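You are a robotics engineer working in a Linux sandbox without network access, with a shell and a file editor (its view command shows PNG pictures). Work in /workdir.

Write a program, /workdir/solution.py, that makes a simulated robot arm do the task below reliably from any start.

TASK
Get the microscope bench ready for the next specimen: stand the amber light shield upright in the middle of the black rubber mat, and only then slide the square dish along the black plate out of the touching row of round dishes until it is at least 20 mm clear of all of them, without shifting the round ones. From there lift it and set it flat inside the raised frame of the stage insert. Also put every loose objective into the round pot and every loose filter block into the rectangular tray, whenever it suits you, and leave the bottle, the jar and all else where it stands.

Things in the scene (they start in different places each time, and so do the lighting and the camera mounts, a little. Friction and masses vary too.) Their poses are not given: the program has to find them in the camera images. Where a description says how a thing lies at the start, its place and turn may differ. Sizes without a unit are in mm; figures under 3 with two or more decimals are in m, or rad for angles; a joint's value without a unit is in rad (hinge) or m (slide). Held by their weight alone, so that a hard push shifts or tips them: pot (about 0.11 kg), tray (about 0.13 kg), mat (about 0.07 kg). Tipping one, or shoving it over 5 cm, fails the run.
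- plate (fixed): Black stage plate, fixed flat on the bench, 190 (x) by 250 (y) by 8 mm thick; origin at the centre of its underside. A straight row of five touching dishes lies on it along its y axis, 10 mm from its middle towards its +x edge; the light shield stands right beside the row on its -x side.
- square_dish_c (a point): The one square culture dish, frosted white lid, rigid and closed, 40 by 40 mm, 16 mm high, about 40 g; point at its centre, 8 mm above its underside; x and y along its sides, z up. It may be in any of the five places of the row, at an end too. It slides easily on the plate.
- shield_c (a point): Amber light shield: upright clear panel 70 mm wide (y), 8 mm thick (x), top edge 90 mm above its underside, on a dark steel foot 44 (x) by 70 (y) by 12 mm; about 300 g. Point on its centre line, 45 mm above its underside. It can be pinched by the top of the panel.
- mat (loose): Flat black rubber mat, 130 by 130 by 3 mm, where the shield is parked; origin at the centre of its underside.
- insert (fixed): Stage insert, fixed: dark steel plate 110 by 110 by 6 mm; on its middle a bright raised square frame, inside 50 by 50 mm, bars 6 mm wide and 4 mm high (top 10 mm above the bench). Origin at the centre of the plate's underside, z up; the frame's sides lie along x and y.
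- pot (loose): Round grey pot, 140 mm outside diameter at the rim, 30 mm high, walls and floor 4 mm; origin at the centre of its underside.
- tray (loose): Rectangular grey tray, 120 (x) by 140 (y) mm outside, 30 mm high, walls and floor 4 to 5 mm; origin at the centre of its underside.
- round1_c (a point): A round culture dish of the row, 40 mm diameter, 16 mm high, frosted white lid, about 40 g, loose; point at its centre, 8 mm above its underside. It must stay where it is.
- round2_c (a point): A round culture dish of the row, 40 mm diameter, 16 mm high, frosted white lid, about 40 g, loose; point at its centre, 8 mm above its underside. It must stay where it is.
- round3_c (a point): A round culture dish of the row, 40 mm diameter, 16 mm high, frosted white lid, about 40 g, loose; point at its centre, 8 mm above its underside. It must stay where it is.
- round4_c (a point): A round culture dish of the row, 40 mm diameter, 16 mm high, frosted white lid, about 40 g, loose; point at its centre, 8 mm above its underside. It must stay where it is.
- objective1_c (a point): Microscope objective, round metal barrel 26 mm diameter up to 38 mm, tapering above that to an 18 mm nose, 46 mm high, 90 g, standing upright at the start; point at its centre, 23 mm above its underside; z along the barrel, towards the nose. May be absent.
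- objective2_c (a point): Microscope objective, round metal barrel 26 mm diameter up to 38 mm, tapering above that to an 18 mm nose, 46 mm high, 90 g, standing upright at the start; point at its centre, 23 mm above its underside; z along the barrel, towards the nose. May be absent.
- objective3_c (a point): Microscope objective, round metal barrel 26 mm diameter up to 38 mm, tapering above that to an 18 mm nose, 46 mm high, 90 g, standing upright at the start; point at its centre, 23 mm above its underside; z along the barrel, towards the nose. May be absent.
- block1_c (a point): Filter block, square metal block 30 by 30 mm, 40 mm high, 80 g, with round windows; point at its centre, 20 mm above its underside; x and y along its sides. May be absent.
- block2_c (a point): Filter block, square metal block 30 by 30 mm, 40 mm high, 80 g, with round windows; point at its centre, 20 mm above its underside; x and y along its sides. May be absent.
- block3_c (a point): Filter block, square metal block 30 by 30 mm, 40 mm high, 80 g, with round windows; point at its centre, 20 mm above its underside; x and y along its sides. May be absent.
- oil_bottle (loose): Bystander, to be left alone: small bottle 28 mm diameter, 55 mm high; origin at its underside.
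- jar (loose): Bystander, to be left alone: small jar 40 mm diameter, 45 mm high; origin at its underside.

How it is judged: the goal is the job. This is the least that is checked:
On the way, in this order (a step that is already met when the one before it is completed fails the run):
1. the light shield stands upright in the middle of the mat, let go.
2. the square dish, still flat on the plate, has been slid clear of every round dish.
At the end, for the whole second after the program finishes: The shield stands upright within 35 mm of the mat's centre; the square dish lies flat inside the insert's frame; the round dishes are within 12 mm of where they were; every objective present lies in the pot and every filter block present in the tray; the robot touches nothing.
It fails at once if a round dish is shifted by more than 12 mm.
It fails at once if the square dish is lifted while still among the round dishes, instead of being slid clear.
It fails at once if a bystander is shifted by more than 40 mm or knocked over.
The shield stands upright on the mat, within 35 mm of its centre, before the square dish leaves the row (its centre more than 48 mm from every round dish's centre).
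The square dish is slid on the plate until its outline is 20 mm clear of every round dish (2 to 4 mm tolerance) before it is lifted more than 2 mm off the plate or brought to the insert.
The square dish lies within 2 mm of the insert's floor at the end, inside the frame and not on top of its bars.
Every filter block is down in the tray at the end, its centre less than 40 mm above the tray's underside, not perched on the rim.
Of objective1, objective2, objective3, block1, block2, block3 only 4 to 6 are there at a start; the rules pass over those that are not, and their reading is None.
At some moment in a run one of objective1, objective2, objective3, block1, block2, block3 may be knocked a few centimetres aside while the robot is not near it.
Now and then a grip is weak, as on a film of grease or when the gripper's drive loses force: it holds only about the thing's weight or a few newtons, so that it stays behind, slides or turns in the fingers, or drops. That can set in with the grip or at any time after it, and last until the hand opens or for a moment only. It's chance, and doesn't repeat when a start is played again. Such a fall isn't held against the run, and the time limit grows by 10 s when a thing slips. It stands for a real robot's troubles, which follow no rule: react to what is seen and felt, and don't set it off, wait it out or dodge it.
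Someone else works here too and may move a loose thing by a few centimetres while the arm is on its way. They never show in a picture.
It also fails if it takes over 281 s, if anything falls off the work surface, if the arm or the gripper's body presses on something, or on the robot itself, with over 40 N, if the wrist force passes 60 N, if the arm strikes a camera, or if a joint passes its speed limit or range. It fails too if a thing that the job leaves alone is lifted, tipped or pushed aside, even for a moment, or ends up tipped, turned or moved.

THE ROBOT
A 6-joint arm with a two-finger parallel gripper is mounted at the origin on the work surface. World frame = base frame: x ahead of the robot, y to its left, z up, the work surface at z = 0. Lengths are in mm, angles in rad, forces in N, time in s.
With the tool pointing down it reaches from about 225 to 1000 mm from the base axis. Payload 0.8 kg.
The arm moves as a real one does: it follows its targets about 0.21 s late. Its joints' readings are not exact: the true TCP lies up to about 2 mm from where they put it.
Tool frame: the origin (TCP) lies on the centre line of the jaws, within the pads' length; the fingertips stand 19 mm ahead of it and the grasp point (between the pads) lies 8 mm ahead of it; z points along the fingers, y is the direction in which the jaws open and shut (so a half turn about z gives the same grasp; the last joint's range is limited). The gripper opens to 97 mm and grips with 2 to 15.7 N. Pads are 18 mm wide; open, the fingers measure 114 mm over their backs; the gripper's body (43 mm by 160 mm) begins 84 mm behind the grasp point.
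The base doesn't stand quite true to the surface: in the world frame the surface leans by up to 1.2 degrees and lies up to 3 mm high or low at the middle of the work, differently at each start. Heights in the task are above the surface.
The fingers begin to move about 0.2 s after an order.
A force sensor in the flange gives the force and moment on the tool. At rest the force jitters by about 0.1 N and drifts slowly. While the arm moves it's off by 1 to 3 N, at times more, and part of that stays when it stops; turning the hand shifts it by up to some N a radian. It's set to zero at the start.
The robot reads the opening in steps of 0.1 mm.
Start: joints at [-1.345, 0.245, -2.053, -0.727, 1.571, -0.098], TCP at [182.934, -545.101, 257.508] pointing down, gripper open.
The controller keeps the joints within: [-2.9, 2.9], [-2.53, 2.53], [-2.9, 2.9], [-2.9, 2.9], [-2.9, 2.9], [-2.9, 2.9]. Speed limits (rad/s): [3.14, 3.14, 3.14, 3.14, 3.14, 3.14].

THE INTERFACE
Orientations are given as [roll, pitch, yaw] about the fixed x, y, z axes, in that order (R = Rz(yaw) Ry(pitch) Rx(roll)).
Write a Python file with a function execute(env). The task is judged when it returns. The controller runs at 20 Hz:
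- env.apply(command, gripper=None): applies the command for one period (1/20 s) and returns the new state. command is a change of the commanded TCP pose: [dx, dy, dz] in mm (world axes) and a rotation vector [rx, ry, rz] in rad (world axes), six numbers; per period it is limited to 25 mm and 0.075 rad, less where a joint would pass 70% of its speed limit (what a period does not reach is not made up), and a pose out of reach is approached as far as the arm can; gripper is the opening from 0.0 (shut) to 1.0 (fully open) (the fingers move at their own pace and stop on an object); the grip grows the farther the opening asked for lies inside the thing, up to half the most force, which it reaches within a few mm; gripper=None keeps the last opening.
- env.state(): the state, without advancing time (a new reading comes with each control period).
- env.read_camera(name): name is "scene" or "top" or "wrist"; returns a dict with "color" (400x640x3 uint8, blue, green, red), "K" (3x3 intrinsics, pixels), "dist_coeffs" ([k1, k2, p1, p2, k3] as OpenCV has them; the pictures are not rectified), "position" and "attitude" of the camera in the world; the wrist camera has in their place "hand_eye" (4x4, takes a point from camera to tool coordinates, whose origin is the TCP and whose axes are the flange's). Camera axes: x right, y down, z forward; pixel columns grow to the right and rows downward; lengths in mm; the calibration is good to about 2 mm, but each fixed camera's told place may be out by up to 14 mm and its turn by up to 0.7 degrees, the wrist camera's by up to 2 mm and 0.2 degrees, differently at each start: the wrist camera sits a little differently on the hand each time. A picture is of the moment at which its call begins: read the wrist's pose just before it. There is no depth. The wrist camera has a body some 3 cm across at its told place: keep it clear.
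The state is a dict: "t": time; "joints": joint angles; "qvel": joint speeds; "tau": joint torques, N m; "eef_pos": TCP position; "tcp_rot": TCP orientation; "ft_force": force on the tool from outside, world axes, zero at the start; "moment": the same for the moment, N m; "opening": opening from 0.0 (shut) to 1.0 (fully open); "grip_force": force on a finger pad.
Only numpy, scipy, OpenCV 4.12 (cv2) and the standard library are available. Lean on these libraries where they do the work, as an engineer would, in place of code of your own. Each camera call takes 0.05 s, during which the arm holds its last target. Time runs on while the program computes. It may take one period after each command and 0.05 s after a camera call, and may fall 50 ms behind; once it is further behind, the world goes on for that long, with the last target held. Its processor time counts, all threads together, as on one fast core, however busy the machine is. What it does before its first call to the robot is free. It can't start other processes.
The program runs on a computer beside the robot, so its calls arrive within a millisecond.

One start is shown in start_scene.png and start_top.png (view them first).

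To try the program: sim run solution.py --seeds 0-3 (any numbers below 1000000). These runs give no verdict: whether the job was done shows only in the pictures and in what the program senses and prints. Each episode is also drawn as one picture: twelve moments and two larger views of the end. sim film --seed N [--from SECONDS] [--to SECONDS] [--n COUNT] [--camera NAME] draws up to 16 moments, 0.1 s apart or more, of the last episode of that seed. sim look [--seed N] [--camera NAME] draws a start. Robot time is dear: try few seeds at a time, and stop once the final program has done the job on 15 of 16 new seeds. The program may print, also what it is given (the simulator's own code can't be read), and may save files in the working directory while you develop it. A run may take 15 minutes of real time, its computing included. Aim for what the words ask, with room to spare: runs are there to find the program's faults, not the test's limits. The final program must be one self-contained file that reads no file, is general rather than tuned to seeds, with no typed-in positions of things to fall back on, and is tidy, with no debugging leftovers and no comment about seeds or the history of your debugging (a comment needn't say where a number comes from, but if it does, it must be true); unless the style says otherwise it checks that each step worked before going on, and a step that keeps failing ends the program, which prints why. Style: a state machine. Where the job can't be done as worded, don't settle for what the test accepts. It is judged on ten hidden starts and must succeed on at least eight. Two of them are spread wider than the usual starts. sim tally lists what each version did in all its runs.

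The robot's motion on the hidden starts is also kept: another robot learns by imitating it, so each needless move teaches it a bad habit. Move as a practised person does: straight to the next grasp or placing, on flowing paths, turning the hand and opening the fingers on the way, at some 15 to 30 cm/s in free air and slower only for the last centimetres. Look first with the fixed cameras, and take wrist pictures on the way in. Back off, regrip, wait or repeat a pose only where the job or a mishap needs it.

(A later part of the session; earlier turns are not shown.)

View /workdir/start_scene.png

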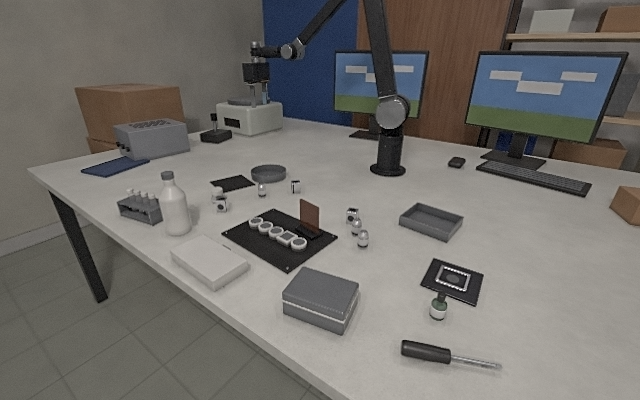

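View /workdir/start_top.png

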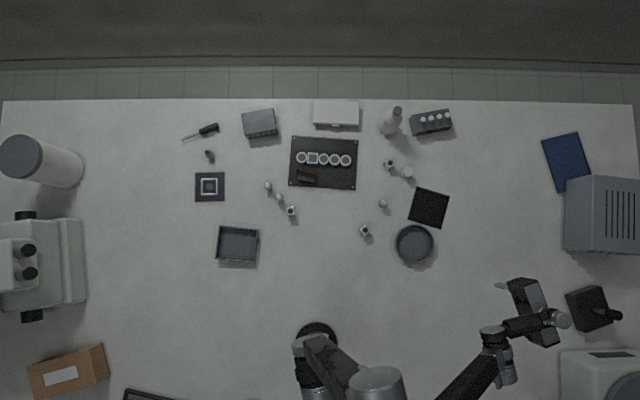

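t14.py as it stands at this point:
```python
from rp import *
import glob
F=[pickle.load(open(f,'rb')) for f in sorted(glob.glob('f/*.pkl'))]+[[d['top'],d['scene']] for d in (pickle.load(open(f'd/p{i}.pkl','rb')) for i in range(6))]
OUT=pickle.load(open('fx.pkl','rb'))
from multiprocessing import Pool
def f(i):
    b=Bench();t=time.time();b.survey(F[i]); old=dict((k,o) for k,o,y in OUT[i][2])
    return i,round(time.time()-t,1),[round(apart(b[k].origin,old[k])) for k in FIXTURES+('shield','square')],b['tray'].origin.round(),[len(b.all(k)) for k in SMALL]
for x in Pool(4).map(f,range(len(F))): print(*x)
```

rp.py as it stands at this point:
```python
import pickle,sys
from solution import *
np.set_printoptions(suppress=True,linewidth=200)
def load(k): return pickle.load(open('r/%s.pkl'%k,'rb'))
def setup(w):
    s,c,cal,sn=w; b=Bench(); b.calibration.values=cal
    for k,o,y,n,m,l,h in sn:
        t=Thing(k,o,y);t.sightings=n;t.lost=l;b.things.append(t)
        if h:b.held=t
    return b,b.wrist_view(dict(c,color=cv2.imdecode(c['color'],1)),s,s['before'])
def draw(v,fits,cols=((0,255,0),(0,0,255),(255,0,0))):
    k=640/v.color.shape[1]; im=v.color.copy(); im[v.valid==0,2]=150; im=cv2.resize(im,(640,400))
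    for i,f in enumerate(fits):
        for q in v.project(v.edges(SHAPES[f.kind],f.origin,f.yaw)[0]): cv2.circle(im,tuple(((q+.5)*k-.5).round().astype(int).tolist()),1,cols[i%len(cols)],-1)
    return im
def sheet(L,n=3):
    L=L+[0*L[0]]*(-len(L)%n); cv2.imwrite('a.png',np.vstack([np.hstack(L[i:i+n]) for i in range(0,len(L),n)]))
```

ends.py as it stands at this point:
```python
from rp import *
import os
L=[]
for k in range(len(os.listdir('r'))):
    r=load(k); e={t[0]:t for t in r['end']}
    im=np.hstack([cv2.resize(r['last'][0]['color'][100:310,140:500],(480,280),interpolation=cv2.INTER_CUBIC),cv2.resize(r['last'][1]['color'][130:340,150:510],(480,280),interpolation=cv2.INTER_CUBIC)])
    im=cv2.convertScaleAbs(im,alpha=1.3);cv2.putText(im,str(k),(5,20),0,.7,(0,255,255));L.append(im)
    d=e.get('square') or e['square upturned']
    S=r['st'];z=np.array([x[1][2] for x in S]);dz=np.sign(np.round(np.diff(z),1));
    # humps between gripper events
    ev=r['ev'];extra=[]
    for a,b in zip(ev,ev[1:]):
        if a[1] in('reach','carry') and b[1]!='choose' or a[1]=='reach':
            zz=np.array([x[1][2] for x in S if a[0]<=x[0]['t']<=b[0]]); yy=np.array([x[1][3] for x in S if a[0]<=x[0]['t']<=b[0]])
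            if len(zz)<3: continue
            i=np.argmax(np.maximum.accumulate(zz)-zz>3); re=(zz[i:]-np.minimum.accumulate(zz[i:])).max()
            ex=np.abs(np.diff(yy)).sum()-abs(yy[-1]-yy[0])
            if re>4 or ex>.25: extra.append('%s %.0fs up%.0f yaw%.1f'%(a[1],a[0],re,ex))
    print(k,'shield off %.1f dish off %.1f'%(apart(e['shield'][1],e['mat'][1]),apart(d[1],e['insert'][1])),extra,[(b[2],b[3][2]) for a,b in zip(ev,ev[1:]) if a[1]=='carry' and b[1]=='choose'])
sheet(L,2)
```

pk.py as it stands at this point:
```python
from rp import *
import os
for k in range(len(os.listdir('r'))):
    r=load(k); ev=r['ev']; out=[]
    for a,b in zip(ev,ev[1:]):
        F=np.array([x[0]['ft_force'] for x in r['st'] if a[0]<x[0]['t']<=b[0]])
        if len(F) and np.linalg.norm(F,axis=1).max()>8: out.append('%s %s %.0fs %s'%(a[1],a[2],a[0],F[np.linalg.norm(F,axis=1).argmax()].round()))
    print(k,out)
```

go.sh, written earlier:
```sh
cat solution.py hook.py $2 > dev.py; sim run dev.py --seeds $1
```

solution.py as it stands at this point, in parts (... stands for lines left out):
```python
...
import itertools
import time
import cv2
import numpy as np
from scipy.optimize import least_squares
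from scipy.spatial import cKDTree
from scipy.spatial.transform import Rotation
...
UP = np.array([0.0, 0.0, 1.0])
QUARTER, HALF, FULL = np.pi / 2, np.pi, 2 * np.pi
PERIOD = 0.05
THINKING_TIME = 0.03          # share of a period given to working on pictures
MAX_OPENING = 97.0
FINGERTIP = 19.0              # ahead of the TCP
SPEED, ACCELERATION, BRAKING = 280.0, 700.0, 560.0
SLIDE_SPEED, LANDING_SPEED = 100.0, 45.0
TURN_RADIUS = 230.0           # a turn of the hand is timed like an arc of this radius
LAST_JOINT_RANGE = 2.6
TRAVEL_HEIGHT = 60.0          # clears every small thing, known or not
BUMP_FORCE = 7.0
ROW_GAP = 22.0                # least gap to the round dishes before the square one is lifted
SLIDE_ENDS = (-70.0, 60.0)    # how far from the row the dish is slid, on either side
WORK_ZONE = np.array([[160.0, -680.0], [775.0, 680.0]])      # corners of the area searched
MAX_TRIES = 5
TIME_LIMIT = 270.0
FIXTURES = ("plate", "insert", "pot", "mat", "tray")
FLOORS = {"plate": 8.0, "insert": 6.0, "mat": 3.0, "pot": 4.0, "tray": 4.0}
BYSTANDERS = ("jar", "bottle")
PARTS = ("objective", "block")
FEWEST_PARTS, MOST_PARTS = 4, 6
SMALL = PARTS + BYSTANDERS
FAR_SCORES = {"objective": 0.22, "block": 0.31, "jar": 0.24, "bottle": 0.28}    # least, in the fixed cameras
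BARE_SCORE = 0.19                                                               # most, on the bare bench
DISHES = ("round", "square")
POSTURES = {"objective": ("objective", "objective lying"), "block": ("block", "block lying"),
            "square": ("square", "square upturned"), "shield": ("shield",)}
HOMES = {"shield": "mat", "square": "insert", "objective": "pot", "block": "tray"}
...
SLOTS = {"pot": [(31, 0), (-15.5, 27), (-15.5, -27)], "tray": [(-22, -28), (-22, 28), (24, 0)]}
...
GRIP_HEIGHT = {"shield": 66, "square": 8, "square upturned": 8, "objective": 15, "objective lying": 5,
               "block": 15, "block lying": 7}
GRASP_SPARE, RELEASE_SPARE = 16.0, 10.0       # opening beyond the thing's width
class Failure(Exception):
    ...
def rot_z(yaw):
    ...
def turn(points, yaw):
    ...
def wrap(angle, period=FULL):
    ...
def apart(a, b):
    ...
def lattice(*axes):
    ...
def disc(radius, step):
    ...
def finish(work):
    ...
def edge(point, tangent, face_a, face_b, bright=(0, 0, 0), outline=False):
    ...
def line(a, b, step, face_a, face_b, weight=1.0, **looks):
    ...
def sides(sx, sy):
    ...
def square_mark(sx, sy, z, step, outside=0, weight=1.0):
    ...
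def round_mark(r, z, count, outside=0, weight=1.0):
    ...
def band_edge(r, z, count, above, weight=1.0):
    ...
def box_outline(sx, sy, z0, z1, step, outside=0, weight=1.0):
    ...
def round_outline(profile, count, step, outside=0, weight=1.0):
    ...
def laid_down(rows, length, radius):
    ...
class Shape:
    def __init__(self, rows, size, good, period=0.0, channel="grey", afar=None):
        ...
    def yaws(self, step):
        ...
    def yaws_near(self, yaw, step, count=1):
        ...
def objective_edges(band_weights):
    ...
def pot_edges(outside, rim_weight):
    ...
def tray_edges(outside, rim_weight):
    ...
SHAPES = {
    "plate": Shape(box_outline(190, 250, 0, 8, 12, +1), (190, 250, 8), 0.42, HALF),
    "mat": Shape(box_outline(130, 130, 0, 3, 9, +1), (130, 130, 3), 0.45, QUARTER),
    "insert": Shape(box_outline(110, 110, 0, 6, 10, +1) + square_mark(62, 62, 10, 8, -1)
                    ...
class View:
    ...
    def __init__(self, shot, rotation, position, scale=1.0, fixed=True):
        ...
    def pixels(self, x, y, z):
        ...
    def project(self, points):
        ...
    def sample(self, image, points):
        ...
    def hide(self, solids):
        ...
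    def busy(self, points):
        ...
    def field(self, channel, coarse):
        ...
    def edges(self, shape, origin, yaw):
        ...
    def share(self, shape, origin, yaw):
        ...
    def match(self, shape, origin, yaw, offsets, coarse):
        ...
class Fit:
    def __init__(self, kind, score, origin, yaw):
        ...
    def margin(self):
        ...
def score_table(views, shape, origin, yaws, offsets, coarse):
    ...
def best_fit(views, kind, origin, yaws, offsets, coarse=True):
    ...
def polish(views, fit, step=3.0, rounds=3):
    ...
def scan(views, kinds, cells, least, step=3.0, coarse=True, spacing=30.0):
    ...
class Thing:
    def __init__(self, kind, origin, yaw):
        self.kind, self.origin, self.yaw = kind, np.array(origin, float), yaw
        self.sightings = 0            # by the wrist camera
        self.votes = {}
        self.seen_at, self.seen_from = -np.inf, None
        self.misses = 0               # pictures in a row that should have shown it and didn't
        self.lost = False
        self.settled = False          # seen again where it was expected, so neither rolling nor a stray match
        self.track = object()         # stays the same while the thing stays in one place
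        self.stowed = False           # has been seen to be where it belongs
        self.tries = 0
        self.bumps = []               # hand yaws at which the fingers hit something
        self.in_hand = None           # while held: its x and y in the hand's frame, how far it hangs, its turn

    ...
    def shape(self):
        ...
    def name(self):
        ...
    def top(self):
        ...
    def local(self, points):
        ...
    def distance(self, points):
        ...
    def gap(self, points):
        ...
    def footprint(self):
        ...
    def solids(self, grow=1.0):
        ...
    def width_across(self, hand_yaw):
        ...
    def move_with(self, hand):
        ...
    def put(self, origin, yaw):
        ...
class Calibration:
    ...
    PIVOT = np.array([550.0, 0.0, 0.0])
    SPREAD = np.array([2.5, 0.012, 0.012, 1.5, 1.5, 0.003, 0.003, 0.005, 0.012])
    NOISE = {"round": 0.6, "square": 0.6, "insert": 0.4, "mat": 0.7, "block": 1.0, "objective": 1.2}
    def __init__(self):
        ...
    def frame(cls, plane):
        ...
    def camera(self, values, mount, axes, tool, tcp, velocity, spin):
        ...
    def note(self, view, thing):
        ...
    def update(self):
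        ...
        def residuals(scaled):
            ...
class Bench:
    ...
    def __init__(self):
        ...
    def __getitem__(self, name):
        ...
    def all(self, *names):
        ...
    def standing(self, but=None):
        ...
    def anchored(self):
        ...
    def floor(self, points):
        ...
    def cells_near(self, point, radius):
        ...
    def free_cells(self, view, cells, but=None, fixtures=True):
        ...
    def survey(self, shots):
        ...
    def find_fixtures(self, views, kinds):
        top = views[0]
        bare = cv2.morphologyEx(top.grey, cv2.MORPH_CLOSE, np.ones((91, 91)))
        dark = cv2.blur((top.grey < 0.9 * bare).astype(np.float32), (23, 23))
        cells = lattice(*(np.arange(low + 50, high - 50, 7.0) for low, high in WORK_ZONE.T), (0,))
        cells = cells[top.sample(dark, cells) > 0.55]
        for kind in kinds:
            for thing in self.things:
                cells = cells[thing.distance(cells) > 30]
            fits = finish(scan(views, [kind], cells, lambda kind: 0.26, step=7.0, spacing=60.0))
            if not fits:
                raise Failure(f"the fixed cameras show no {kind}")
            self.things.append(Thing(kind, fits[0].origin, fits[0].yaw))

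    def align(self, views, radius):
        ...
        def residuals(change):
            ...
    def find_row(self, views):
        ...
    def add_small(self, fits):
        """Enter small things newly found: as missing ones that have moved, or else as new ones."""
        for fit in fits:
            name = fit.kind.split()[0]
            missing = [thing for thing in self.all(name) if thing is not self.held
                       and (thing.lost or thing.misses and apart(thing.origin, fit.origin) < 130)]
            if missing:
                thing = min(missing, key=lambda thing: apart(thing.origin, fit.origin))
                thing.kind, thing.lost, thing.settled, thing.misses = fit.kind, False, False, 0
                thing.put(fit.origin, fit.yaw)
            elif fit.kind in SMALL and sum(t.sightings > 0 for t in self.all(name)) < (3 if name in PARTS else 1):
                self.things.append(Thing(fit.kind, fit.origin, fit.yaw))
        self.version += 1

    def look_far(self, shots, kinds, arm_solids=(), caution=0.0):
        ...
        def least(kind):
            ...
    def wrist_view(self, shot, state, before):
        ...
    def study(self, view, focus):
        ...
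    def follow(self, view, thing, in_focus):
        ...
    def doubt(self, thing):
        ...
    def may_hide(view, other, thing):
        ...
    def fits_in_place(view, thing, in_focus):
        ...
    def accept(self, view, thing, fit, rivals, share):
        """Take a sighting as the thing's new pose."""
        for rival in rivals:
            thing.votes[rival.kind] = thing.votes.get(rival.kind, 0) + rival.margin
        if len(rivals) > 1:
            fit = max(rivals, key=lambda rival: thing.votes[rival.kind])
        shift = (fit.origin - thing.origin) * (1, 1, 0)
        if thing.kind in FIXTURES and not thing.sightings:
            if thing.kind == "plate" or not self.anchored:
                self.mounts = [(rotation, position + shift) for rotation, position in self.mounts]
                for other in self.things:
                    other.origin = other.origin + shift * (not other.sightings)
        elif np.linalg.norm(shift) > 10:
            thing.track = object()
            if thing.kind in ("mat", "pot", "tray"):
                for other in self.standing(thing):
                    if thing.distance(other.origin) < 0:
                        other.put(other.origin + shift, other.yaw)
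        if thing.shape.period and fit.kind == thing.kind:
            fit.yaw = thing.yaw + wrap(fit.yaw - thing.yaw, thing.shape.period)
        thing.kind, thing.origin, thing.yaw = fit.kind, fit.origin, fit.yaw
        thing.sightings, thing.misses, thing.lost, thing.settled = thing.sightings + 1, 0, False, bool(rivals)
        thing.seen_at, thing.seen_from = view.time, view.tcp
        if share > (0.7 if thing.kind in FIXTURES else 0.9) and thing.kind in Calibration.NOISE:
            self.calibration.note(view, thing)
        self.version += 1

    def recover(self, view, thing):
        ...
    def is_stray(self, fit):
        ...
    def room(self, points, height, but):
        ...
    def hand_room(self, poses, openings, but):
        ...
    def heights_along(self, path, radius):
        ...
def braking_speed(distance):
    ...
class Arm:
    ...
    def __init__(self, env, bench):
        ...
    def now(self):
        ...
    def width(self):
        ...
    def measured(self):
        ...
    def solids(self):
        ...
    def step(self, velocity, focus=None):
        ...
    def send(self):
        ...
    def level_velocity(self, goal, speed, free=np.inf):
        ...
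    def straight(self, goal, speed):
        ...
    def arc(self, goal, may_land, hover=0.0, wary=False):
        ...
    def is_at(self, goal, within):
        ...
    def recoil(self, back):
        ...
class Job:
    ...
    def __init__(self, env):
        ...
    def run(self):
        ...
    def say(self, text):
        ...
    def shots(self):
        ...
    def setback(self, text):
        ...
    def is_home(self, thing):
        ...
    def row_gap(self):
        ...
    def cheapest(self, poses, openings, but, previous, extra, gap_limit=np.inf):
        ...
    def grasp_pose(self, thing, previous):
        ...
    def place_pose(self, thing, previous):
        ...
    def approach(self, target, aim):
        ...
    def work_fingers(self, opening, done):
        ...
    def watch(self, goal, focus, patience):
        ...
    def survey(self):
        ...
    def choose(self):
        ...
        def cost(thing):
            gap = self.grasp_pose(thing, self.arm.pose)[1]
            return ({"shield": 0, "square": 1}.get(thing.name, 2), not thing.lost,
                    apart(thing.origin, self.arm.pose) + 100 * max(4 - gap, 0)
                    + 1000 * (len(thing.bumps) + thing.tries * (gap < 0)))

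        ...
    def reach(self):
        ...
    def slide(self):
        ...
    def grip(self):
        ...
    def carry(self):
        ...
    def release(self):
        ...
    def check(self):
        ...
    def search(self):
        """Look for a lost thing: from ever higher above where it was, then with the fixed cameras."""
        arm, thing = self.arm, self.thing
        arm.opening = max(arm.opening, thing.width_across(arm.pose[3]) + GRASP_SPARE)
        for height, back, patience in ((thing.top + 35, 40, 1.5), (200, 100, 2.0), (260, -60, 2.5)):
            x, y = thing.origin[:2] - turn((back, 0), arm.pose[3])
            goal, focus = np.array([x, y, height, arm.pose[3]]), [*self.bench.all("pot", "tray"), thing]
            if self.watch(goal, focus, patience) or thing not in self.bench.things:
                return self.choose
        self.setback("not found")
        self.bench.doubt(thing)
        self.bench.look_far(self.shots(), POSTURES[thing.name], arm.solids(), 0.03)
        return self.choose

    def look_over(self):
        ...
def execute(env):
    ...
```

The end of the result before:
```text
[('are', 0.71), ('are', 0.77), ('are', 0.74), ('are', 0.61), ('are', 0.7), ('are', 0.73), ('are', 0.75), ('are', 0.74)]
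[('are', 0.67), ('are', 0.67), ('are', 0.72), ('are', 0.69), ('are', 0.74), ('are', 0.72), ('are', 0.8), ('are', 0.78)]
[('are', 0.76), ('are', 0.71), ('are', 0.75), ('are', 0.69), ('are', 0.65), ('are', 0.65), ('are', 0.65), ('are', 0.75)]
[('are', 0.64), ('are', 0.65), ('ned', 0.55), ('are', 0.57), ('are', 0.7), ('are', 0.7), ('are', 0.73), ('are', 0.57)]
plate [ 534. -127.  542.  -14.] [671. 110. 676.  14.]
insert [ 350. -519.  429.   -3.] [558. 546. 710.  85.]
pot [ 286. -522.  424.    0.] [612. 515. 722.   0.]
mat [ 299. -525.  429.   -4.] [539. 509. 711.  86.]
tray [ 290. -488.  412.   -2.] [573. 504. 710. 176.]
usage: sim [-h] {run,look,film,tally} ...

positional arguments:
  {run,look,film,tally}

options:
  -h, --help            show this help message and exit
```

```bash
cd /workdir && python3 t14.py > o14_old.txt; sed -i 's/np.arange(low + 50, high - 50, 7.0)/np.arange(low + 15, high - 15, 7.0)/' solution.py && python3 t14.py > o14_new.txt; paste o14_old.txt o14_new.txt | cut -c1-140; python3 -m pyflakes solution.py 2>&1 | head; awk 'length>120{print FNR}' solution.py; sed -n 1,60p solution.py; sed -n '/    def follow/,/    def may_hide/p' solution.py
```

```text
0 2.6 [2, 3, 3, 3, 3, 3, 2] [573. 419.   0.] [3, 3, 1, 1]	0 2.6 [2, 3, 3, 3, 3, 3, 2] [573. 419.   0.] [3, 3, 1, 1]
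1 2.4 [1, 1, 1, 1, 1, 1, 2] [483. 471.   0.] [3, 3, 1, 1]	1 2.4 [1, 1, 1, 1, 1, 1, 2] [483. 471.   0.] [3, 3, 1, 1]
2 2.6 [1, 0, 1, 0, 1, 0, 1] [ 381. -376.    0.] [1, 3, 1, 1]	2 2.9 [1, 0, 1, 0, 1, 0, 1] [ 381. -376.    0.] [1, 3, 1, 1]
3 2.1 [2, 3, 1, 2, 2, 2, 2] [321. 307.   0.] [1, 3, 1, 1]	3 2.3 [2, 3, 1, 2, 2, 2, 2] [321. 307.   0.] [1, 3, 1, 1]
4 2.2 [0, 1, 0, 0, 0, 0, 0] [425. 357.   0.] [3, 3, 1, 1]	4 2.6 [0, 1, 0, 0, 0, 0, 0] [425. 357.   0.] [3, 3, 1, 1]
5 2.1 [0, 1, 1, 1, 0, 0, 0] [290. 318.   0.] [2, 3, 1, 1]	5 2.3 [0, 1, 1, 1, 0, 0, 0] [290. 318.   0.] [2, 3, 1, 1]
6 2.8 [1, 1, 1, 1, 1, 1, 1] [498. 470.   0.] [2, 2, 0, 1]	6 3.1 [1, 1, 1, 1, 1, 1, 1] [498. 470.   0.] [2, 2, 0, 1]
7 2.4 [0, 0, 1, 1, 0, 0, 0] [493. 395.   0.] [3, 3, 1, 1]	7 2.3 [0, 0, 1, 1, 0, 0, 0] [493. 395.   0.] [3, 3, 1, 1]
8 2.3 [1, 2, 1, 2, 1, 1, 1] [370. 297.   0.] [3, 2, 1, 0]	8 2.5 [1, 2, 1, 2, 1, 1, 1] [370. 297.   0.] [3, 2, 1, 0]
9 2.9 [0, 1, 1, 1, 1, 0, 0] [551. 439.   0.] [3, 3, 1, 1]	9 3.1 [0, 1, 1, 1, 1, 0, 0] [551. 439.   0.] [3, 3, 1, 1]
10 2.2 [4, 5, 5, 6, 5, 4, 4] [ 420. -457.    0.] [2, 2, 1, 1]	10 2.1 [4, 5, 5, 6, 5, 4, 4] [ 420. -457.    0.] [2, 2, 1, 1]
11 2.4 [0, 0, 0, 0, 0, 0, 0] [ 423. -466.    0.] [2, 2, 1, 1]	11 2.1 [0, 0, 0, 0, 0, 0, 0] [ 423. -466.    0.] [2, 2, 1, 1]
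12 1.9 [3, 3, 3, 3, 2, 2, 3] [494. 317.   0.] [1, 3, 0, 1]	12 1.6 [3, 3, 3, 3, 2, 2, 3] [494. 317.   0.] [1, 3, 0, 1]
13 2.3 [0, 0, 1, 0, 1, 0, 0] [501. 392.   0.] [3, 3, 1, 1]	13 2.1 [0, 0, 1, 0, 1, 0, 0] [501. 392.   0.] [3, 3, 1, 1]
14 2.4 [1, 1, 1, 1, 1, 1, 1] [ 443. -464.    0.] [2, 2, 1, 1]	14 2.7 [1, 1, 1, 1, 1, 1, 1] [ 443. -464.    0.] [2, 2, 1, 1]
15 2.2 [0, 0, 0, 0, 0, 0, 0] [462. 142.   0.] [2, 3, 1, 1]	15 2.1 [0, 0, 0, 0, 0, 0, 0] [462. 142.   0.] [2, 3, 1, 1]
16 2.1 [1, 1, 0, 0, 0, 0, 1] [ 499. -474.    0.] [3, 3, 1, 1]	16 1.8 [1, 1, 0, 0, 0, 0, 1] [ 499. -474.    0.] [3, 3, 1, 1]
17 1.7 [1, 1, 3, 0, 2, 1, 1] [ 377. -215.    0.] [1, 3, 1, 1]	17 2.0 [1, 1, 3, 0, 2, 1, 1] [ 377. -215.    0.] [1, 3, 1, 1]
18 2.3 [1, 1, 1, 1, 1, 1, 1] [425. 499.   0.] [3, 3, 1, 1]	18 2.5 [1, 1, 1, 1, 1, 1, 1] [425. 499.   0.] [3, 3, 1, 1]
19 2.6 [0, 0, 1, 1, 0, 0, 0] [301. 347.   0.] [2, 3, 1, 1]	19 2.9 [0, 0, 1, 1, 0, 0, 0] [301. 347.   0.] [2, 3, 1, 1]
20 2.5 [1, 1, 1, 1, 1, 1, 1] [ 317. -315.    0.] [3, 3, 0, 1]	20 2.8 [1, 1, 1, 1, 1, 1, 1] [ 317. -315.    0.] [3, 3, 0, 1]
21 1.9 [1, 1, 0, 1, 3, 1, 1] [ 473. -450.    0.] [3, 1, 1, 1]	21 2.1 [1, 1, 0, 1, 3, 1, 1] [ 473. -450.    0.] [3, 1, 1, 1]
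22 2.3 [0, 1, 1, 1, 0, 0, 0] [ 445. -481.    0.] [2, 3, 1, 1]	22 2.4 [0, 1, 1, 1, 0, 0, 0] [ 445. -481.    0.] [2, 3, 1, 1]
23 3.1 [2, 2, 3, 3, 3, 3, 2] [400. 221.   0.] [3, 4, 0, 1]	23 2.8 [2, 2, 3, 3, 3, 3, 2] [400. 221.   0.] [3, 4, 0, 1]
24 2.4 [2, 2, 2, 2, 1, 1, 2] [507. 483.   0.] [3, 3, 1, 1]	24 2.3 [2, 2, 2, 2, 1, 1, 2] [507. 483.   0.] [3, 3, 1, 1]
25 1.6 [0, 0, 0, 0, 0, 1, 0] [ 427. -494.    0.] [2, 2, 1, 1]	25 1.8 [0, 0, 0, 0, 0, 1, 0] [ 427. -494.    0.] [2, 2, 1, 1]
26 2.2 [1, 1, 2, 1, 2, 1, 1] [ 383. -193.    0.] [3, 3, 1, 1]	26 2.6 [1, 1, 2, 1, 2, 1, 1] [ 383. -193.    0.] [3, 3, 1, 1]
27 1.7 [4, 2, 2, 2, 4, 2, 4] [ 370. -266.    0.] [3, 3, 1, 1]	27 1.9 [4, 2, 2, 2, 4, 2, 4] [ 370. -266.    0.] [3, 3, 1, 1]
28 2.4 [0, 0, 0, 1, 0, 0, 0] [ 344. -248.    0.] [2, 3, 1, 1]	28 2.6 [0, 0, 0, 1, 0, 0, 0] [ 344. -248.    0.] [2, 3, 1, 1]
29 1.7 [1, 0, 1, 1, 1, 0, 1] [ 466. -134.    0.] [2, 3, 1, 1]	29 1.8 [1, 0, 1, 1, 1, 0, 1] [ 466. -134.    0.] [2, 3, 1, 1]
"""Get the microscope bench ready: park the shield, slide and seat the dish, put the parts away.

Things are found by matching 3-D edge models, first in the fixed cameras and then in wrist
pictures taken on the way. A state machine (Job) picks and places them one by one.

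Lengths are in mm and angles in rad. Places are in the bench frame, whose z = 0 is the work
surface. A hand pose is (x, y, height of the fingertips, yaw), with the hand pointing down.
"""
import itertools
import time

import cv2
import numpy as np
from scipy.optimize import least_squares
from scipy.spatial import cKDTree
from scipy.spatial.transform import Rotation

cv2.setNumThreads(1)

UP = np.array([0.0, 0.0, 1.0])
QUARTER, HALF, FULL = np.pi / 2, np.pi, 2 * np.pi

PERIOD = 0.05
THINKING_TIME = 0.03          # share of a period given to working on pictures
MAX_OPENING = 97.0
FINGERTIP = 19.0              # ahead of the TCP
SPEED, ACCELERATION, BRAKING = 280.0, 700.0, 560.0
SLIDE_SPEED, LANDING_SPEED = 100.0, 45.0
TURN_RADIUS = 230.0           # a turn of the hand is timed like an arc of this radius
LAST_JOINT_RANGE = 2.6
TRAVEL_HEIGHT = 60.0          # clears every small thing, known or not
BUMP_FORCE = 7.0
ROW_GAP = 22.0                # least gap to the round dishes before the square one is lifted
SLIDE_ENDS = (-70.0, 60.0)    # how far from the row the dish is slid, on either side
WORK_ZONE = np.array([[160.0, -680.0], [775.0, 680.0]])      # corners of the area searched
MAX_TRIES = 5
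TIME_LIMIT = 270.0

FIXTURES = ("plate", "insert", "pot", "mat", "tray")
FLOORS = {"plate": 8.0, "insert": 6.0, "mat": 3.0, "pot": 4.0, "tray": 4.0}
BYSTANDERS = ("jar", "bottle")
PARTS = ("objective", "block")
FEWEST_PARTS, MOST_PARTS = 4, 6
SMALL = PARTS + BYSTANDERS
FAR_SCORES = {"objective": 0.22, "block": 0.31, "jar": 0.24, "bottle": 0.28}    # least, in the fixed cameras
BARE_SCORE = 0.19                                                               # most, on the bare bench
DISHES = ("round", "square")
POSTURES = {"objective": ("objective", "objective lying"), "block": ("block", "block lying"),
            "square": ("square", "square upturned"), "shield": ("shield",)}
HOMES = {"shield": "mat", "square": "insert", "objective": "pot", "block": "tray"}
# Roomy places for three parts, in the container's frame.
SLOTS = {"pot": [(31, 0), (-15.5, 27), (-15.5, -27)], "tray": [(-22, -28), (-22, 28), (24, 0)]}
# Height of the fingertips above the underside of the thing they grip.
GRIP_HEIGHT = {"shield": 66, "square": 8, "square upturned": 8, "objective": 15, "objective lying": 5,
               "block": 15, "block lying": 7}
GRASP_SPARE, RELEASE_SPARE = 16.0, 10.0       # opening beyond the thing's width


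class Failure(Exception):
    """The job can't go on."""
    def follow(self, view, thing, in_focus):
        """Picture work: find one known thing again, where it was or else nearby."""
        if thing.kind not in FIXTURES and not self.anchored:
            return
        share, fits, whole = view.share(thing.shape, thing.origin, thing.yaw), [], view.valid
        if share > 0.4:
            view.valid = whole.copy()
            view.hide([solid for other in self.standing(thing) if self.may_hide(view, other, thing)
                       for solid in other.solids()])
            share = view.share(thing.shape, thing.origin, thing.yaw)
            if share > (0.45 if in_focus else 0.7):
                fits = self.fits_in_place(view, thing, in_focus)
            view.valid = whole
        if fits:
            fit = max(fits, key=lambda fit: fit.margin)
            # A thing that was seen before and is just where it was needs less proof.
            familiar = thing.settled and not thing.lost and apart(fit.origin, thing.origin) < 4
            if fit.margin >= -0.07 * familiar:
                self.accept(view, thing, fit, fits, share)
                yield
                return
            yield
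        if thing.lost or fits and (in_focus or share > 0.85):
            # A blurred or shaded thing scores poorly, but better than the bare bench.
            trace = any(fit.score > BARE_SCORE for fit in fits)
            thing.misses += not (trace and view.blurred)
            if thing.kind not in ("plate", "insert", "round"):
                yield from self.recover(view, thing)
            if thing.misses >= 2 and fits and not (trace or view.blurred):
                self.doubt(thing)

    def doubt(self, thing):
        """Strike out a small thing that only the fixed cameras have ever shown."""
        if thing.name in SMALL and not thing.sightings and thing in self.things:
            self.things.remove(thing)
            self.refuted.append(thing.origin)

    @staticmethod
    def may_hide(view, other, thing):
```

```bash
cd /workdir && cat > t24.py <<'E'
from rp import *
import glob
sh=pickle.load(open(sorted(glob.glob('f/*.pkl'))[23],'rb')); b=Bench(); b.survey(sh)
views=[View(s,*m,1.4) for s,m in zip(sh,b.mounts)]; p=np.array([622,-386,0.])
for k in SMALL:
    f=polish(views,best_fit(views,k,p,SHAPES[k].yaws(5),disc(45,3),False)); print(k,round(f.score,2),f.origin.round())
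# wrist: what does a 'block' entry beside the jar / bottle turn into?
from collections import Counter
C=Counter(); rng=np.random.default_rng(0)
for fn in glob.glob('keep/[0-7].pkl')+glob.glob('r/*'):
    r=pickle.load(open(fn,'rb'))
    for w in r['w'][4:]:
        b,v=setup(w)
        for j in b.all('jar','bottle'):
            if j.sightings and v.share(j.shape,j.origin,0)>.9:
                a=rng.uniform(0,6.3); t=Thing('block',j.origin+[15*np.cos(a),15*np.sin(a),0],0)
                f=max(b.fits_in_place(v,t,True),key=lambda f:f.margin); C[j.kind,f.kind if f.margin>=0 else None]+=1
print(C)
E
python3 t24.py
```

```text
objective 0.16 [ 632. -377.    0.]
block 0.34 [ 622. -386.    0.]
jar 0.29 [ 607. -409.    0.]
bottle 0.18 [ 635. -375.    0.]
Counter({('bottle', 'bottle'): 77, ('jar', 'jar'): 61, ('jar', None): 5})
```

```bash
cd /workdir && md5sum solution.py && sim run solution.py --seeds 200-207 2>&1 | tee fin1.txt | grep -v "placed"; python3 -c "
import cv2,glob;print(cv2.imread(sorted(glob.glob('pics/film_*_200.png'))[-1]).shape)"
```

```text
1e1ab8c371a9a02ecf601a3059484953  solution.py
seed 200: ran (65.2 s, 2.4 s of it while the program computed)
  peaks (forces smoothed over 0.04 s; joint_speed as a share of its limit): {'wrist_N': 7.17, 'joint_speed': 0.48}
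  printed:
       2.5 s  found bottle, block, block, block, objective, objective, objective, jar
      13.7 s  square: dropped
      16.1 s  square: dropped
      63.9 s  done
seed 201: ran (56.13 s, 3.92 s of it while the program computed)
  peaks (forces smoothed over 0.04 s; joint_speed as a share of its limit): {'wrist_N': 6.39, 'joint_speed': 0.27}; upsets: ['block2 knocked at 10.8 s']
  printed:
       2.5 s  found bottle, jar, block, block, objective, objective
      25.0 s  block: not seen
      32.2 s  block: not found
      39.8 s  block: not found
      47.3 s  block: not found
      54.8 s  block: not found
    stopped: the block keeps failing (not found)
seed 202: ran (45.9 s, 2.0 s of it while the program computed)
  peaks (forces smoothed over 0.04 s; joint_speed as a share of its limit): {'wrist_N': 5.61, 'joint_speed': 0.43}; upsets: ['objective1 knocked at 33.7 s']
  printed:
       1.7 s  found block, block, bottle, jar, objective, objective
      44.1 s  done
seed 203: ran (46.78 s, 2.83 s of it while the program computed)
  peaks (forces smoothed over 0.04 s; joint_speed as a share of its limit): {'wrist_N': 13.67, 'joint_speed': 0.46}; upsets: ['mat was moved 23 mm at 11.5 s', 'block2 knocked at 14.7 s']
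  printed:
       2.5 s  found bottle, block, block, objective, objective
       7.5 s  shield: dropped
      45.0 s  done
seed 204: ran (51.14 s, 2.14 s of it while the program computed)
  peaks (forces smoothed over 0.04 s; joint_speed as a share of its limit): {'wrist_N': 13.15, 'joint_speed': 0.5}; upsets: ['objective1 knocked at 23.8 s']
  printed:
       1.9 s  found block, block, jar, block, bottle, objective, objective
      49.4 s  done
seed 205: ran (51.18 s, 2.27 s of it while the program computed)
  peaks (forces smoothed over 0.04 s; joint_speed as a share of its limit): {'wrist_N': 8.49, 'joint_speed': 0.4}; upsets: ['mat was moved 21 mm at 7.8 s', 'objective1 knocked at 13.4 s']
  printed:
       1.8 s  found bottle, block, objective, objective, objective, jar
      49.2 s  done
seed 206: ran (63.63 s, 2.17 s of it while the program computed)
  peaks (forces smoothed over 0.04 s; joint_speed as a share of its limit): {'wrist_N': 11.35, 'joint_speed': 0.32}; upsets: ['mat was moved 22 mm at 7.5 s', 'block1 knocked at 59.9 s']
  printed:
       2.3 s  found block, block, bottle, jar, block, objective, objective, objective
      55.8 s  objective: dropped
      62.3 s  done
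seed 207: ran (42.83 s, 2.08 s of it while the program computed)
  peaks (forces smoothed over 0.04 s; joint_speed as a share of its limit): {'wrist_N': 7.19, 'joint_speed': 0.43}; upsets: ['mat was moved 16 mm at 6.6 s']
  printed:
       1.7 s  found bottle, block, block, objective, jar, objective
      41.0 s  done
seed 200 drawn, picture: /workdir/pics/film_91_200.png
seed 201 drawn, picture: /workdir/pics/film_91_201.png
seed 202 drawn, picture: /workdir/pics/film_91_202.png
seed 203 drawn, picture: /workdir/pics/film_91_203.png
seed 204 drawn, picture: /workdir/pics/film_91_204.png
seed 205 drawn, picture: /workdir/pics/film_91_205.png
seed 206 drawn, picture: /workdir/pics/film_91_206.png
seed 207 drawn, picture: /workdir/pics/film_91_207.png
8 run
(1125, 1200, 3)
```

```bash
cd /workdir && rm -f r/*; sh go.sh 201 2>&1 | tail -18; python3 - <<'E'
from rp import *
r=load(0); prev=None
for w in r['w']:
    cur=[(t[0],(t[1][:2]/8).round().tolist(),t[5]) for t in w[3] if t[0].startswith('block')]
    if cur!=prev: print(round(w[0]['t'],1),[(t[0],t[1].round().tolist(),*t[3:6]) for t in w[3] if t[0].startswith('block')])
    prev=cur
E
```

View /workdir/pics/film_91_201.png

```text
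seed 201: ran (55.15 s, 3.95 s of it while the program computed)
  peaks (forces smoothed over 0.04 s; joint_speed as a share of its limit): {'wrist_N': 5.61, 'joint_speed': 0.28}; upsets: ['block2 knocked at 10.8 s']
  printed:
       2.4 s  found bottle, jar, block, block, objective, objective
       9.5 s  shield: placed (mat)
      16.4 s  square: placed (insert)
      23.2 s  objective: placed (pot)
      24.6 s  block: not seen
      31.6 s  block: not found
      39.0 s  block: not found
      46.4 s  block: not found
      53.7 s  block: not found
    stopped the block keeps failing (not found)
    cal [-3.94  0.48  0.71  0.15  1.87  0.07 -0.16 -0.43 -0.17]
    [('bottle', 43), ('jar', 4), ('block', 41), ('block', 3), ('objective', 28), ('objective', 21), ('block', 43)]
    rec 0
seed 201 drawn, picture: /workdir/pics/film_92_201.png
1 run
2.5 [('block', [445.0, 89.0, 0.0], 0, 0, False), ('block', [666.0, 187.0, 0.0], 0, 0, False)]
4.0 [('block', [444.0, 74.0, 0.0], 0, 0, False), ('block', [665.0, 172.0, 0.0], 0, 0, False)]
4.7 [('block', [447.0, 79.0, 0.0], 0, 0, False), ('block', [668.0, 177.0, 0.0], 0, 0, False)]
8.0 [('block', [446.0, 81.0, 0.0], 2, 0, False), ('block', [669.0, 180.0, 0.0], 1, 0, False)]
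21.1 [('block', [446.0, 81.0, 0.0], 6, 0, False), ('block', [669.0, 181.0, 0.0], 3, 0, False), ('block', [687.0, 144.0, 0.0], 0, 0, False)]
24.6 [('block', [446.0, 81.0, 0.0], 7, 0, False), ('block', [669.0, 181.0, 0.0], 3, 2, True), ('block', [686.0, 144.0, 0.0], 2, 0, False)]
30.9 [('block', [444.0, 81.0, 0.0], 13, 0, False), ('block', [669.0, 181.0, 0.0], 3, 11, True), ('block', [685.0, 145.0, 0.0], 12, 0, False)]
```

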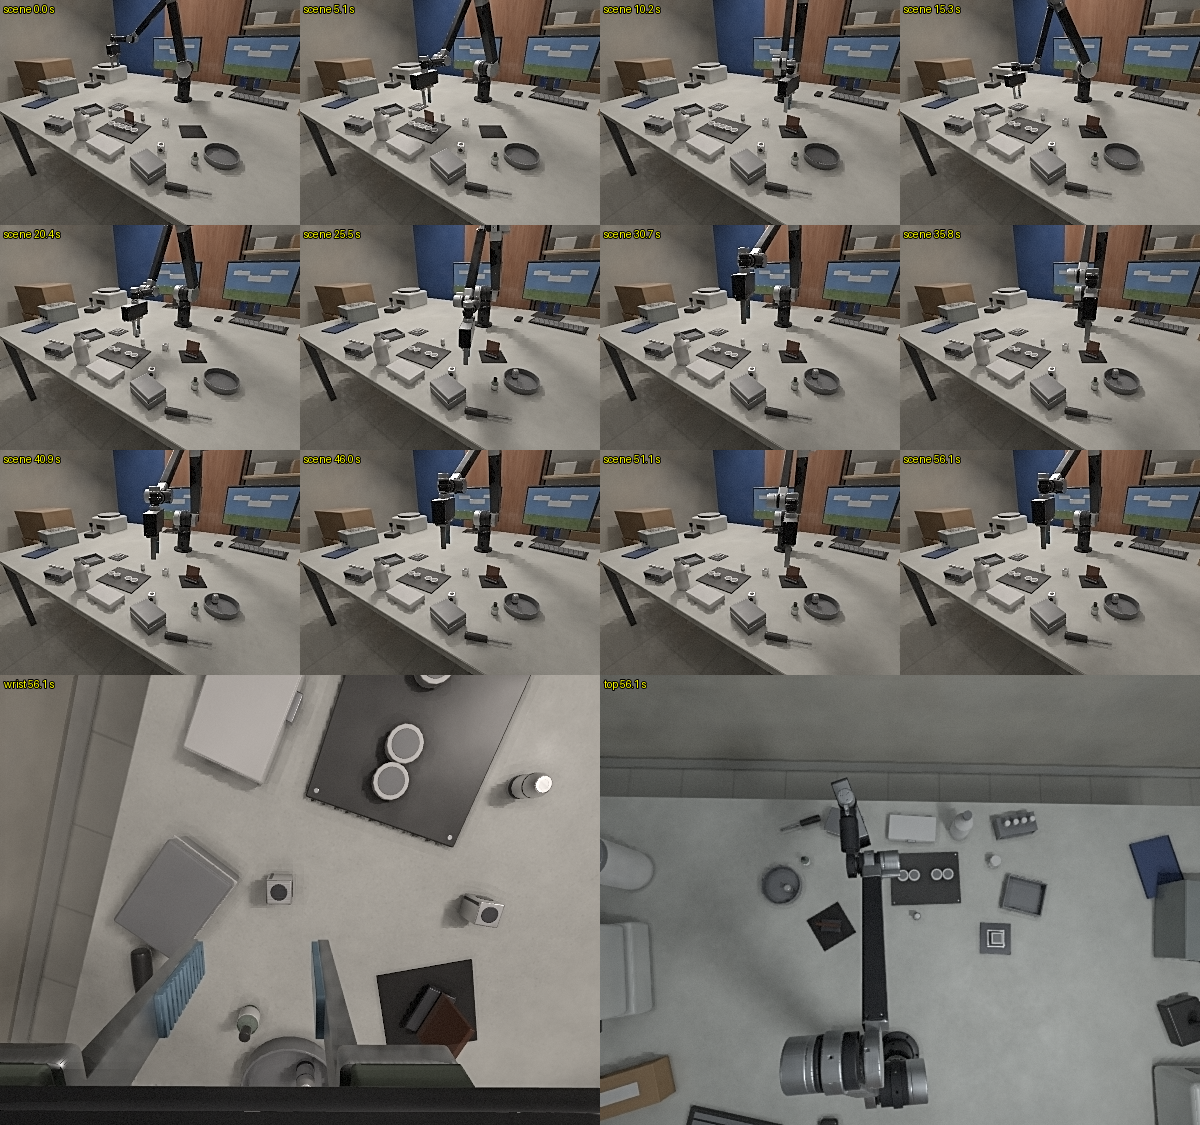

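```bash
cd /workdir && python3 - <<'E'
s=open('solution.py').read()
def rep(a,b):
    global s
    assert s.count(a)==1,(a,s.count(a)); s=s.replace(a,b)
rep('''        self.lost = False
''','''        self.lost = False
        self.searched = False         # a whole search for it has failed
        self.doubled = False          # since its last sighting, one like it has turned up nearby
''')
rep('''                self.things.append(Thing(fit.kind, fit.origin, fit.yaw))
        self.version += 1
''','''                for thing in self.all(name):
                    thing.doubled |= self.anchored and apart(thing.origin, fit.origin) < 130
                self.things.append(Thing(fit.kind, fit.origin, fit.yaw))
        self.version += 1
''')
rep('''            if thing.kind not in ("plate", "insert", "round"):
                yield from self.recover(view, thing)
''','''            if thing.kind not in ("plate", "insert", "round"):
                yield from self.recover(view, thing)
            if thing.misses and thing.doubled:
                self.things.remove(thing)         # it has moved, and is already entered in its new place
''')
rep('''        thing.seen_at, thing.seen_from = view.time, view.tcp
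''','''        thing.seen_at, thing.seen_from, thing.searched, thing.doubled = view.time, view.tcp, False, False
''')
rep('''            return ({"shield": 0, "square": 1}.get(thing.name, 2), not thing.lost,
''','''            return ({"shield": 0, "square": 1}.get(thing.name, 2), thing.searched, not thing.lost,
''')
rep('''        self.setback("not found")
        self.bench.doubt(thing)
''','''        if thing.searched:
            raise Failure(f"the {thing.name} is nowhere to be found")
        self.setback("not found")
        thing.searched = True
        self.bench.doubt(thing)
''')
rep('''                thing.kind, thing.lost, thing.settled, thing.misses = fit.kind, False, False, 0
''','''                thing.kind, thing.misses = fit.kind, 0
                thing.lost = thing.settled = thing.searched = False
''')
open('solution.py','w').write(s)
E
sim film --seed 200 --from 12.4 --to 18.4 --n 16 --camera wrist
```

```text
picture: /workdir/pics/part_2_200.png
```

View /workdir/pics/part_2_200.png

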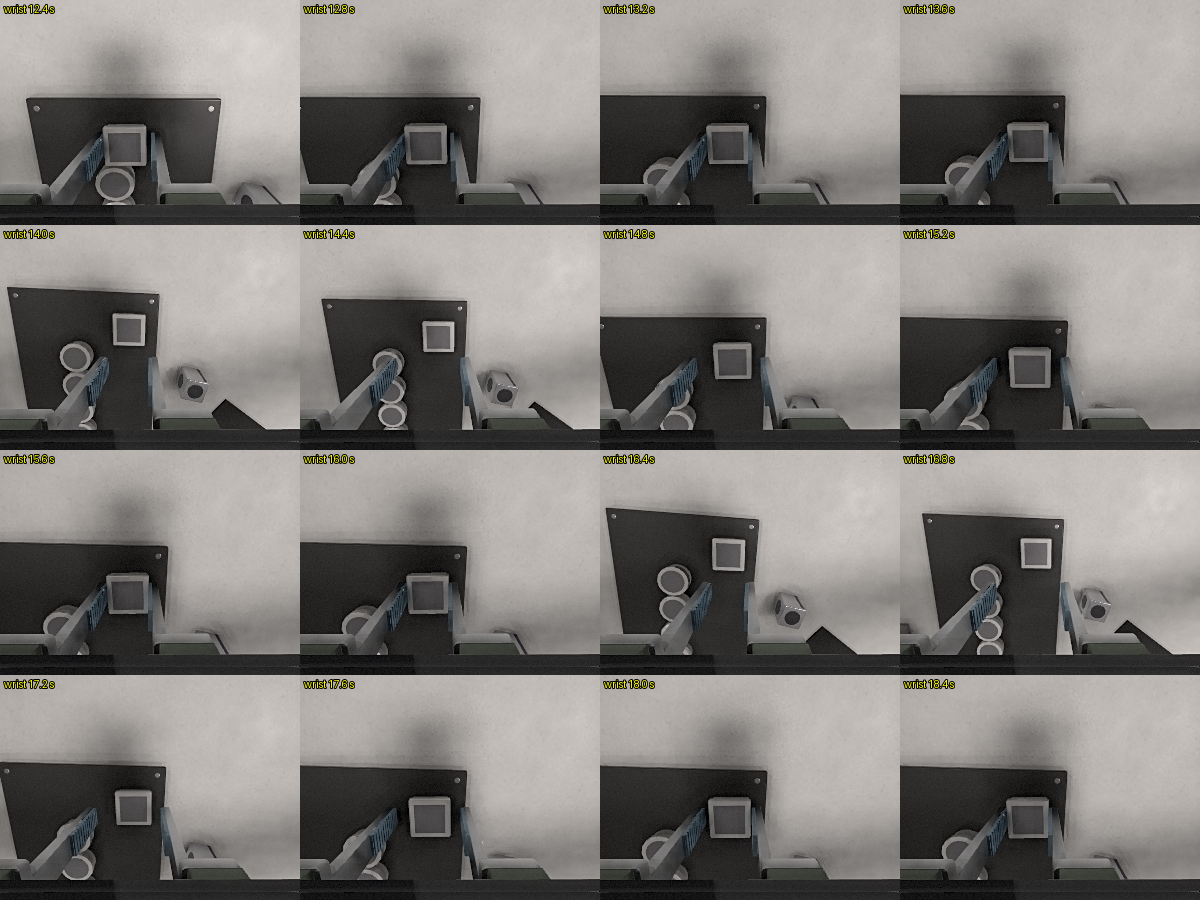

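```bash
cd /workdir && python3 - <<'E'
s=open('solution.py').read()
def rep(a,b):
    global s
    assert s.count(a)==1,(a,s.count(a)); s=s.replace(a,b)
rep('''                for thing in self.all(name):
                    thing.doubled |= self.anchored and apart(thing.origin, fit.origin) < 130
''','''                for thing in self.all(name):
                    if self.anchored and not thing.stowed and thing is not self.held:
                        thing.doubled |= apart(thing.origin, fit.origin) < KNOCK_RANGE
''')
rep('''thing.misses and apart(thing.origin, fit.origin) < 130)]''','''thing.misses and apart(thing.origin, fit.origin) < KNOCK_RANGE)]''')
rep('''MAX_TRIES = 5
''','''KNOCK_RANGE = 130.0           # farthest that a knocked thing is taken to have moved
MAX_TRIES = 5
''')
rep('''            if thing.misses and thing.doubled:
                self.things.remove(thing)         # it has moved, and is already entered in its new place
            if thing.misses >= 2''','''            if thing.misses and thing.doubled and thing in self.things:
                self.things.remove(thing)         # it has moved, and is already entered in its new place
            elif thing.misses >= 2''')
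open('solution.py','w').write(s)
E
rm -f r/*; sh go.sh 200-201 2>&1 | grep -v drawn; python3 ends.py; python3 pk.py
```

```text
seed 200: ran (60.78 s, 2.48 s of it while the program computed)
  peaks (forces smoothed over 0.04 s; joint_speed as a share of its limit): {'wrist_N': 10.09, 'joint_speed': 0.48}
  printed:
       2.5 s  found bottle, block, block, block, objective, objective, objective, jar
       9.5 s  shield: placed (mat)
      16.9 s  square: placed (insert)
      23.6 s  objective: placed (pot)
      29.1 s  block: placed (tray)
      35.3 s  objective: placed (pot)
      41.2 s  block: placed (tray)
      49.3 s  block: placed (tray)
      58.5 s  objective: placed (pot)
      59.3 s  done
    cal [ 0.64  0.88 -0.08  0.02  1.77 -0.06 -0.18 -0.15  7.81]
    [('bottle', 10), ('block', 29), ('block', 25), ('block', 20), ('objective', 15), ('objective', 22), ('objective', 36), ('jar', 6)]
    rec 1
seed 201: ran (50.72 s, 2.77 s of it while the program computed)
  peaks (forces smoothed over 0.04 s; joint_speed as a share of its limit): {'wrist_N': 6.23, 'joint_speed': 0.29}; upsets: ['block2 knocked at 10.8 s']
  printed:
       2.4 s  found bottle, jar, block, block, objective, objective
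       9.5 s  shield: placed (mat)
      16.4 s  square: placed (insert)
      19.4 s  objective: dropped
      26.1 s  objective: placed (pot)
      33.2 s  block: placed (tray)
      40.5 s  objective: placed (pot)
      48.0 s  block: placed (tray)
      48.8 s  done
    cal [-3.91  0.49  0.67  0.6   1.75  0.16 -0.15 -0.46 -0.05]
    [('bottle', 17), ('jar', 14), ('block', 19), ('objective', 20), ('objective', 21), ('block', 11)]
    rec 0
2 run
0 shield off 0.6 dish off 1.3 [] [('objective', np.float64(44.4))]
1 shield off 4.4 dish off 0.4 [] []
0 []
1 ['carry shield 7s [-5. -4. 10.]', 'release shield 9s [-5. -3.  9.]']
```

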